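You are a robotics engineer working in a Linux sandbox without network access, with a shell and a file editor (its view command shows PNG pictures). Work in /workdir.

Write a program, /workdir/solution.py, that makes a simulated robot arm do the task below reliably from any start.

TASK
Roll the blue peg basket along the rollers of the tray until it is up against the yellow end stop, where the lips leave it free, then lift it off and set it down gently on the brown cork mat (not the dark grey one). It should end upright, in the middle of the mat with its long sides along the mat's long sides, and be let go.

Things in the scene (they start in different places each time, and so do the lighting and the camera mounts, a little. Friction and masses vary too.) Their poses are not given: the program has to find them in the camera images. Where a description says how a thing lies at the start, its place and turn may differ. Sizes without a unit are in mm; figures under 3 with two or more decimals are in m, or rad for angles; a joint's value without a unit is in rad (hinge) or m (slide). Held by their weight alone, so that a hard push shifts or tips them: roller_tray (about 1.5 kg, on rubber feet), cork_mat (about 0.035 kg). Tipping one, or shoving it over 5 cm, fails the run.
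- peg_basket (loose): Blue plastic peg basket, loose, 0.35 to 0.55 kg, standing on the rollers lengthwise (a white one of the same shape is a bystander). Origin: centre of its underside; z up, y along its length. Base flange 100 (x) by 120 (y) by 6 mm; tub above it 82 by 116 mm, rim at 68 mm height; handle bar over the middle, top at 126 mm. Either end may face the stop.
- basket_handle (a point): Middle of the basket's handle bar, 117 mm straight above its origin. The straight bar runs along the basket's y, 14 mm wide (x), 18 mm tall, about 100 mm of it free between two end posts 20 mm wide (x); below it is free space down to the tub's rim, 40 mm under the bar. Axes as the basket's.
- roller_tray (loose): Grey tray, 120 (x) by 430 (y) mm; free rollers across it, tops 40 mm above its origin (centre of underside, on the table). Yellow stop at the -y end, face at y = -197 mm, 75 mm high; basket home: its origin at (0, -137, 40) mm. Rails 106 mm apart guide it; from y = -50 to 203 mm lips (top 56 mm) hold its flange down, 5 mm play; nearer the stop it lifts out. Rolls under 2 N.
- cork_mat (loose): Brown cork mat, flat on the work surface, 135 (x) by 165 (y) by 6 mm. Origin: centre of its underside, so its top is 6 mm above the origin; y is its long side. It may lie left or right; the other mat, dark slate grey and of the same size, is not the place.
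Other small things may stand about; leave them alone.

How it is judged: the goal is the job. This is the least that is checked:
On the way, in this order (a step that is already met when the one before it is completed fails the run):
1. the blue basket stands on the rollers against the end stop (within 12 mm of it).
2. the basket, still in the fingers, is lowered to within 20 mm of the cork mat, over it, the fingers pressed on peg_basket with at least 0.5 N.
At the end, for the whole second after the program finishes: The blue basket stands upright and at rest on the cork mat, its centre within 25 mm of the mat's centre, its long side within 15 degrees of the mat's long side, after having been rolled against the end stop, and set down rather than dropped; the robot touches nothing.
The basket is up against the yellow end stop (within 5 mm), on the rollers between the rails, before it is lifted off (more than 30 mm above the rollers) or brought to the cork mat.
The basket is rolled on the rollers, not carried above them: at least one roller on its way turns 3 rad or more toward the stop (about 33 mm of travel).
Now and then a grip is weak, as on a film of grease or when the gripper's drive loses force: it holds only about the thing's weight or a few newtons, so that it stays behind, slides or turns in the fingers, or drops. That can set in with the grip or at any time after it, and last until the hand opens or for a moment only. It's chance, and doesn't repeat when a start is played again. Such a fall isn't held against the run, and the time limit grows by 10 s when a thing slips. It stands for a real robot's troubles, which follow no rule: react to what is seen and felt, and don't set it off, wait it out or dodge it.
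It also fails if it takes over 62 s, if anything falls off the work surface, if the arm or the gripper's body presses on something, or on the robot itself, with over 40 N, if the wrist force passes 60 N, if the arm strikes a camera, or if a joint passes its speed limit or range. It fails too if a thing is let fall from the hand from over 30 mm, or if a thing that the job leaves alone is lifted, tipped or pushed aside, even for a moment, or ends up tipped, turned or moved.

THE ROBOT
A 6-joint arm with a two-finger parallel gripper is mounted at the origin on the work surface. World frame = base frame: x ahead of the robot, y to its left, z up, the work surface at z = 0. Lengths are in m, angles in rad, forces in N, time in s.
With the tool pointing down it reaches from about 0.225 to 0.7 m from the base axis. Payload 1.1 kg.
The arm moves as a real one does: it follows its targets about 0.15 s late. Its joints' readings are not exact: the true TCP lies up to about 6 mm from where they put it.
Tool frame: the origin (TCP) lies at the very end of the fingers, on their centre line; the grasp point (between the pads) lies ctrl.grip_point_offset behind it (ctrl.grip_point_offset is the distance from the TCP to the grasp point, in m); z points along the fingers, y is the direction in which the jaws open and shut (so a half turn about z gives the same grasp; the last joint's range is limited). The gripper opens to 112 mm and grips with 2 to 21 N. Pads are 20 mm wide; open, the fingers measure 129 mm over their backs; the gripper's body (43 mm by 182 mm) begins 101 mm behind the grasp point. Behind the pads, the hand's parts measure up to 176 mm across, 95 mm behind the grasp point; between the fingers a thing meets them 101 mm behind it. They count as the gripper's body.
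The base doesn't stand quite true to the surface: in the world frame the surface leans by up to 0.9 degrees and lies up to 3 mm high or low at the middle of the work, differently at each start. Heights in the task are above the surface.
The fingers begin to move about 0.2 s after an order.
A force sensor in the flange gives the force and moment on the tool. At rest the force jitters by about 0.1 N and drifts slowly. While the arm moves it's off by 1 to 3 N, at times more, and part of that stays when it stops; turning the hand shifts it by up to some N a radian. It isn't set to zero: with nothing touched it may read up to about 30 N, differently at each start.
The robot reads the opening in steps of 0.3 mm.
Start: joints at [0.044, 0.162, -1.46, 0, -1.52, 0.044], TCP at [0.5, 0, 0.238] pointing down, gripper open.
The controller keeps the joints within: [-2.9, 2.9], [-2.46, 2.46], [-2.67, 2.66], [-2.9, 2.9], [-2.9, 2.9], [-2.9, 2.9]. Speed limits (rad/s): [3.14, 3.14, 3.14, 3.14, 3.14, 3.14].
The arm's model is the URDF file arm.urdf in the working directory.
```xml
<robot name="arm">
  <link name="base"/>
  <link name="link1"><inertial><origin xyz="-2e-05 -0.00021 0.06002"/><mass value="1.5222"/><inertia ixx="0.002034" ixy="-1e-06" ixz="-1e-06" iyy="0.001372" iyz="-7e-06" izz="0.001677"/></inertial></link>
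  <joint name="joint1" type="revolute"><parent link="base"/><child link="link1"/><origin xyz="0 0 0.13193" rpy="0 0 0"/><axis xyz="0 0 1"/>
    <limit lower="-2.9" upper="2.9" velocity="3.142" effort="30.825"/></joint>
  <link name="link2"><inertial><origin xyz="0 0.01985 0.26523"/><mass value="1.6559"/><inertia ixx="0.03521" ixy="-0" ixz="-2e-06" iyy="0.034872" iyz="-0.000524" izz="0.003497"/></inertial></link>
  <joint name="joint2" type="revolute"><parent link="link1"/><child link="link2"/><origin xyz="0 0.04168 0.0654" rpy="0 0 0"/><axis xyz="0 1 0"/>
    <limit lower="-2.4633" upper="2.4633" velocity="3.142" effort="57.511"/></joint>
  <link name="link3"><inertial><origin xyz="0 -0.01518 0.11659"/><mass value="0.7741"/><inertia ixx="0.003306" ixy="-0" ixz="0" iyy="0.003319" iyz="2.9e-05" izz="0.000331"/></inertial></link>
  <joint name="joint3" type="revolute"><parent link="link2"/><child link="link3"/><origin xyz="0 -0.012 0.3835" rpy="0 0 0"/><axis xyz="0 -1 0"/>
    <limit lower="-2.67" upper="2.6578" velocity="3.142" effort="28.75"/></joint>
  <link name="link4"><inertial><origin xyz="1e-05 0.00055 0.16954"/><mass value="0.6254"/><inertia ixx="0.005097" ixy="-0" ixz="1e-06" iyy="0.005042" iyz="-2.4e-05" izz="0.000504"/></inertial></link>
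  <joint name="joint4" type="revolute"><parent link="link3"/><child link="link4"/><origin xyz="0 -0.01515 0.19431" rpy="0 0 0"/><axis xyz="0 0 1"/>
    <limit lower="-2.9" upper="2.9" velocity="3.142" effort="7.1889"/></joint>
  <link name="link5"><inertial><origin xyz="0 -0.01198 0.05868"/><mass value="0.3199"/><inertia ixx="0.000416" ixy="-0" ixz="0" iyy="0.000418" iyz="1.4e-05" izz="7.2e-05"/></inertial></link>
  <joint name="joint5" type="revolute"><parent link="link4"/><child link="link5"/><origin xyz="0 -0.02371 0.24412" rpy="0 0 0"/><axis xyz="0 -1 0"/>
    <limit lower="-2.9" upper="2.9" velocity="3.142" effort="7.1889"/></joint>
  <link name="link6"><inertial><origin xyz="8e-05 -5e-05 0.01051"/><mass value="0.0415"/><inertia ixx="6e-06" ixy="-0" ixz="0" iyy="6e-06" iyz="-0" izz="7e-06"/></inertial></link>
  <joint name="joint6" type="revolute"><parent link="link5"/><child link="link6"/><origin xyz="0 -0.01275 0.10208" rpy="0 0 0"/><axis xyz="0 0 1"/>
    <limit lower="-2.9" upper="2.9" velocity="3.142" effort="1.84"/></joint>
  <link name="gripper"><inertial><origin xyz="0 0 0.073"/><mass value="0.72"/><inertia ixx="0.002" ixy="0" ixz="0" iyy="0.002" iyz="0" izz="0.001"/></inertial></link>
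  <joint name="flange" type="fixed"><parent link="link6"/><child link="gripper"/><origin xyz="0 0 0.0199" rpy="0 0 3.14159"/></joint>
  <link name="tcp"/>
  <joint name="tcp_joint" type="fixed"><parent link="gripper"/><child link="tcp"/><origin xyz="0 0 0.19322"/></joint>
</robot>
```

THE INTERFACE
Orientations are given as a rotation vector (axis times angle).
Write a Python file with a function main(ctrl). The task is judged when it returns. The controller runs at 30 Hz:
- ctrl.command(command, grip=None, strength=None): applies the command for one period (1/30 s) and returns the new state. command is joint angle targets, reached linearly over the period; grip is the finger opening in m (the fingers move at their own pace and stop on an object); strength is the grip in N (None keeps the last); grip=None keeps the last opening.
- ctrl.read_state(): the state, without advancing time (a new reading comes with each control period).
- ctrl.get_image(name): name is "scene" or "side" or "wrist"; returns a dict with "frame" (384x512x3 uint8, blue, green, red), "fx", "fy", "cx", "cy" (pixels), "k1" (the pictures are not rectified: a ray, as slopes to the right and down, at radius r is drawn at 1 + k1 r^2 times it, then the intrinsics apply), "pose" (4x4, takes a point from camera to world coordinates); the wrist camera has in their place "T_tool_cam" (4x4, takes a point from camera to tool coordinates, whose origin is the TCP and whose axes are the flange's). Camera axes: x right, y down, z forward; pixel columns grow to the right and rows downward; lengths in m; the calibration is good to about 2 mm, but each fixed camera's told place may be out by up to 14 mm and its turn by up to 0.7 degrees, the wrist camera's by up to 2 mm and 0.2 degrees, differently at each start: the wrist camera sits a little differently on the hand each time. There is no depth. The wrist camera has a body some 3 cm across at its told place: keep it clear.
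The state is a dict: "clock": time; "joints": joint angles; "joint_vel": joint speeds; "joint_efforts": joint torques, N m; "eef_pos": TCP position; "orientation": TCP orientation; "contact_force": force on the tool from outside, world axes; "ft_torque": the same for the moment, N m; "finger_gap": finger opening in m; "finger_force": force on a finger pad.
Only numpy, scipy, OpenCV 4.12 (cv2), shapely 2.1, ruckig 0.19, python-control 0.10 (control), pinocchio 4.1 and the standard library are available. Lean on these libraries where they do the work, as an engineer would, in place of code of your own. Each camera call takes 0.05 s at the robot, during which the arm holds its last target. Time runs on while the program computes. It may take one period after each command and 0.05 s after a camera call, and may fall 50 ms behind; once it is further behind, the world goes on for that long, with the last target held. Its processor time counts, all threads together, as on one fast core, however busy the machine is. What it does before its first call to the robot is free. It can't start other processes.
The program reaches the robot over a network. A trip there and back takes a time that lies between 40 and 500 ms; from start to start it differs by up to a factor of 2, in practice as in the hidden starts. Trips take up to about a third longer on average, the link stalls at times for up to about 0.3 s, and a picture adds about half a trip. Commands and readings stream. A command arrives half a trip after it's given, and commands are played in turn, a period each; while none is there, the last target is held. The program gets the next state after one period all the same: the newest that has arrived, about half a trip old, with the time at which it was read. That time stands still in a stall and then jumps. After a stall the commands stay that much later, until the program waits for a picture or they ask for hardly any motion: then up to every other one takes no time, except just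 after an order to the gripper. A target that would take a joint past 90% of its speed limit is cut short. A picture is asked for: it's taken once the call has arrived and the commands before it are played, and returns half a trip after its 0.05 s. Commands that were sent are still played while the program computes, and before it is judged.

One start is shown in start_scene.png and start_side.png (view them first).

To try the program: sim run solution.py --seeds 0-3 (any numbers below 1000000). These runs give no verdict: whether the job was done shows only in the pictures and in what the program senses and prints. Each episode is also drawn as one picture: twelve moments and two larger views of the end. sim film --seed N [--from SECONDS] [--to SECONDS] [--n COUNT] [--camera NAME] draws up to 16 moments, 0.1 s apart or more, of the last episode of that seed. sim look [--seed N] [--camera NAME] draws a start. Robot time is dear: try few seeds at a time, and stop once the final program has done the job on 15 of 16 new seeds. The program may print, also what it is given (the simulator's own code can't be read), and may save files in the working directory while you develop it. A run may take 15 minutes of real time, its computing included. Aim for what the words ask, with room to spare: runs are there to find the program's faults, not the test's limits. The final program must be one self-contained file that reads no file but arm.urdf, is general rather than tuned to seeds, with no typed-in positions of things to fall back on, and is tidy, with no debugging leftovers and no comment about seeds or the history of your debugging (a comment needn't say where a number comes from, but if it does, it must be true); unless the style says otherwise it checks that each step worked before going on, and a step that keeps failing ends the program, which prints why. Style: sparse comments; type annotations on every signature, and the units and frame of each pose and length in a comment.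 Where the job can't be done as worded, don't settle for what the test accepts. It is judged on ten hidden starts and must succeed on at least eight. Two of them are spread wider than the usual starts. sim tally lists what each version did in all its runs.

View /workdir/start_scene.png

View /workdir/start_side.png

```bash
cd /workdir; ls -la; cat arm.urdf | head -50; sim --help; nproc; python3 -c "import sys;print(sys.version)"
```

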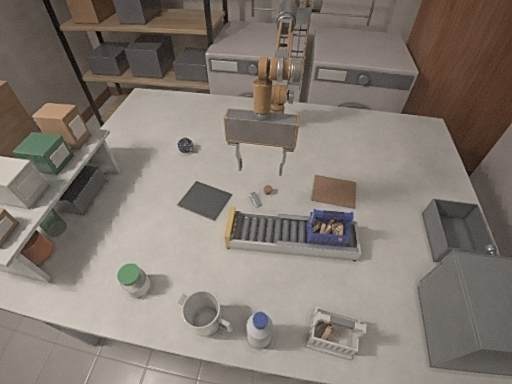

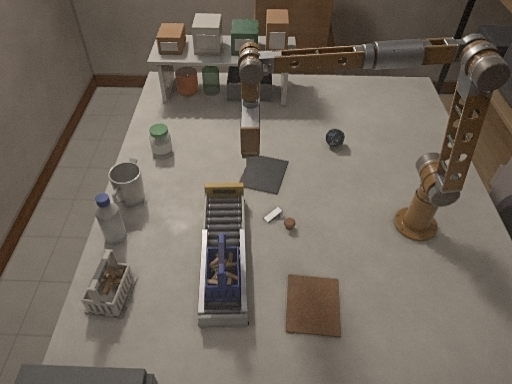

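```text
total 552
drwxr-xr-x  3 agent agent   4096 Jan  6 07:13 .
drwxr-xr-x 23 root  root    4096 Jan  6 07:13 ..
-rw-r--r--  1 agent agent   3012 Jan  1  1970 arm.urdf
drwxr-xr-x  2 agent agent   4096 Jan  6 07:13 pics
-rw-r--r--  1 agent agent 279543 Jan  1  1970 start_scene.png
-rw-r--r--  1 agent agent 264708 Jan  1  1970 start_side.png
<robot name="arm">
  <link name="base"/>
  <link name="link1"><inertial><origin xyz="-2e-05 -0.00021 0.06002"/><mass value="1.5222"/><inertia ixx="0.002034" ixy="-1e-06" ixz="-1e-06" iyy="0.001372" iyz="-7e-06" izz="0.001677"/></inertial></link>
  <joint name="joint1" type="revolute"><parent link="base"/><child link="link1"/><origin xyz="0 0 0.13193" rpy="0 0 0"/><axis xyz="0 0 1"/>
    <limit lower="-2.9" upper="2.9" velocity="3.142" effort="30.825"/></joint>
  <link name="link2"><inertial><origin xyz="0 0.01985 0.26523"/><mass value="1.6559"/><inertia ixx="0.03521" ixy="-0" ixz="-2e-06" iyy="0.034872" iyz="-0.000524" izz="0.003497"/></inertial></link>
  <joint name="joint2" type="revolute"><parent link="link1"/><child link="link2"/><origin xyz="0 0.04168 0.0654" rpy="0 0 0"/><axis xyz="0 1 0"/>
    <limit lower="-2.4633" upper="2.4633" velocity="3.142" effort="57.511"/></joint>
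  <link name="link3"><inertial><origin xyz="0 -0.01518 0.11659"/><mass value="0.7741"/><inertia ixx="0.003306" ixy="-0" ixz="0" iyy="0.003319" iyz="2.9e-05" izz="0.000331"/></inertial></link>
  <joint name="joint3" type="revolute"><parent link="link2"/><child link="link3"/><origin xyz="0 -0.012 0.3835" rpy="0 0 0"/><axis xyz="0 -1 0"/>
    <limit lower="-2.67" upper="2.6578" velocity="3.142" effort="28.75"/></joint>
  <link name="link4"><inertial><origin xyz="1e-05 0.00055 0.16954"/><mass value="0.6254"/><inertia ixx="0.005097" ixy="-0" ixz="1e-06" iyy="0.005042" iyz="-2.4e-05" izz="0.000504"/></inertial></link>
  <joint name="joint4" type="revolute"><parent link="link3"/><child link="link4"/><origin xyz="0 -0.01515 0.19431" rpy="0 0 0"/><axis xyz="0 0 1"/>
    <limit lower="-2.9" upper="2.9" velocity="3.142" effort="7.1889"/></joint>
  <link name="link5"><inertial><origin xyz="0 -0.01198 0.05868"/><mass value="0.3199"/><inertia ixx="0.000416" ixy="-0" ixz="0" iyy="0.000418" iyz="1.4e-05" izz="7.2e-05"/></inertial></link>
  <joint name="joint5" type="revolute"><parent link="link4"/><child link="link5"/><origin xyz="0 -0.02371 0.24412" rpy="0 0 0"/><axis xyz="0 -1 0"/>
    <limit lower="-2.9" upper="2.9" velocity="3.142" effort="7.1889"/></joint>
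  <link name="link6"><inertial><origin xyz="8e-05 -5e-05 0.01051"/><mass value="0.0415"/><inertia ixx="6e-06" ixy="-0" ixz="0" iyy="6e-06" iyz="-0" izz="7e-06"/></inertial></link>
  <joint name="joint6" type="revolute"><parent link="link5"/><child link="link6"/><origin xyz="0 -0.01275 0.10208" rpy="0 0 0"/><axis xyz="0 0 1"/>
    <limit lower="-2.9" upper="2.9" velocity="3.142" effort="1.84"/></joint>
  <link name="gripper"><inertial><origin xyz="0 0 0.073"/><mass value="0.72"/><inertia ixx="0.002" ixy="0" ixz="0" iyy="0.002" iyz="0" izz="0.001"/></inertial></link>
  <joint name="flange" type="fixed"><parent link="link6"/><child link="gripper"/><origin xyz="0 0 0.0199" rpy="0 0 3.14159"/></joint>
  <link name="tcp"/>
  <joint name="tcp_joint" type="fixed"><parent link="gripper"/><child link="tcp"/><origin xyz="0 0 0.19322"/></joint>
</robot>usage: sim [-h] {run,look,film,tally} ...

positional arguments:
  {run,look,film,tally}

options:
  -h, --help            show this help message and exit
4
3.13.15 (main, Aug  5 2026, 12:25:43) [GCC 15.3.0]
```

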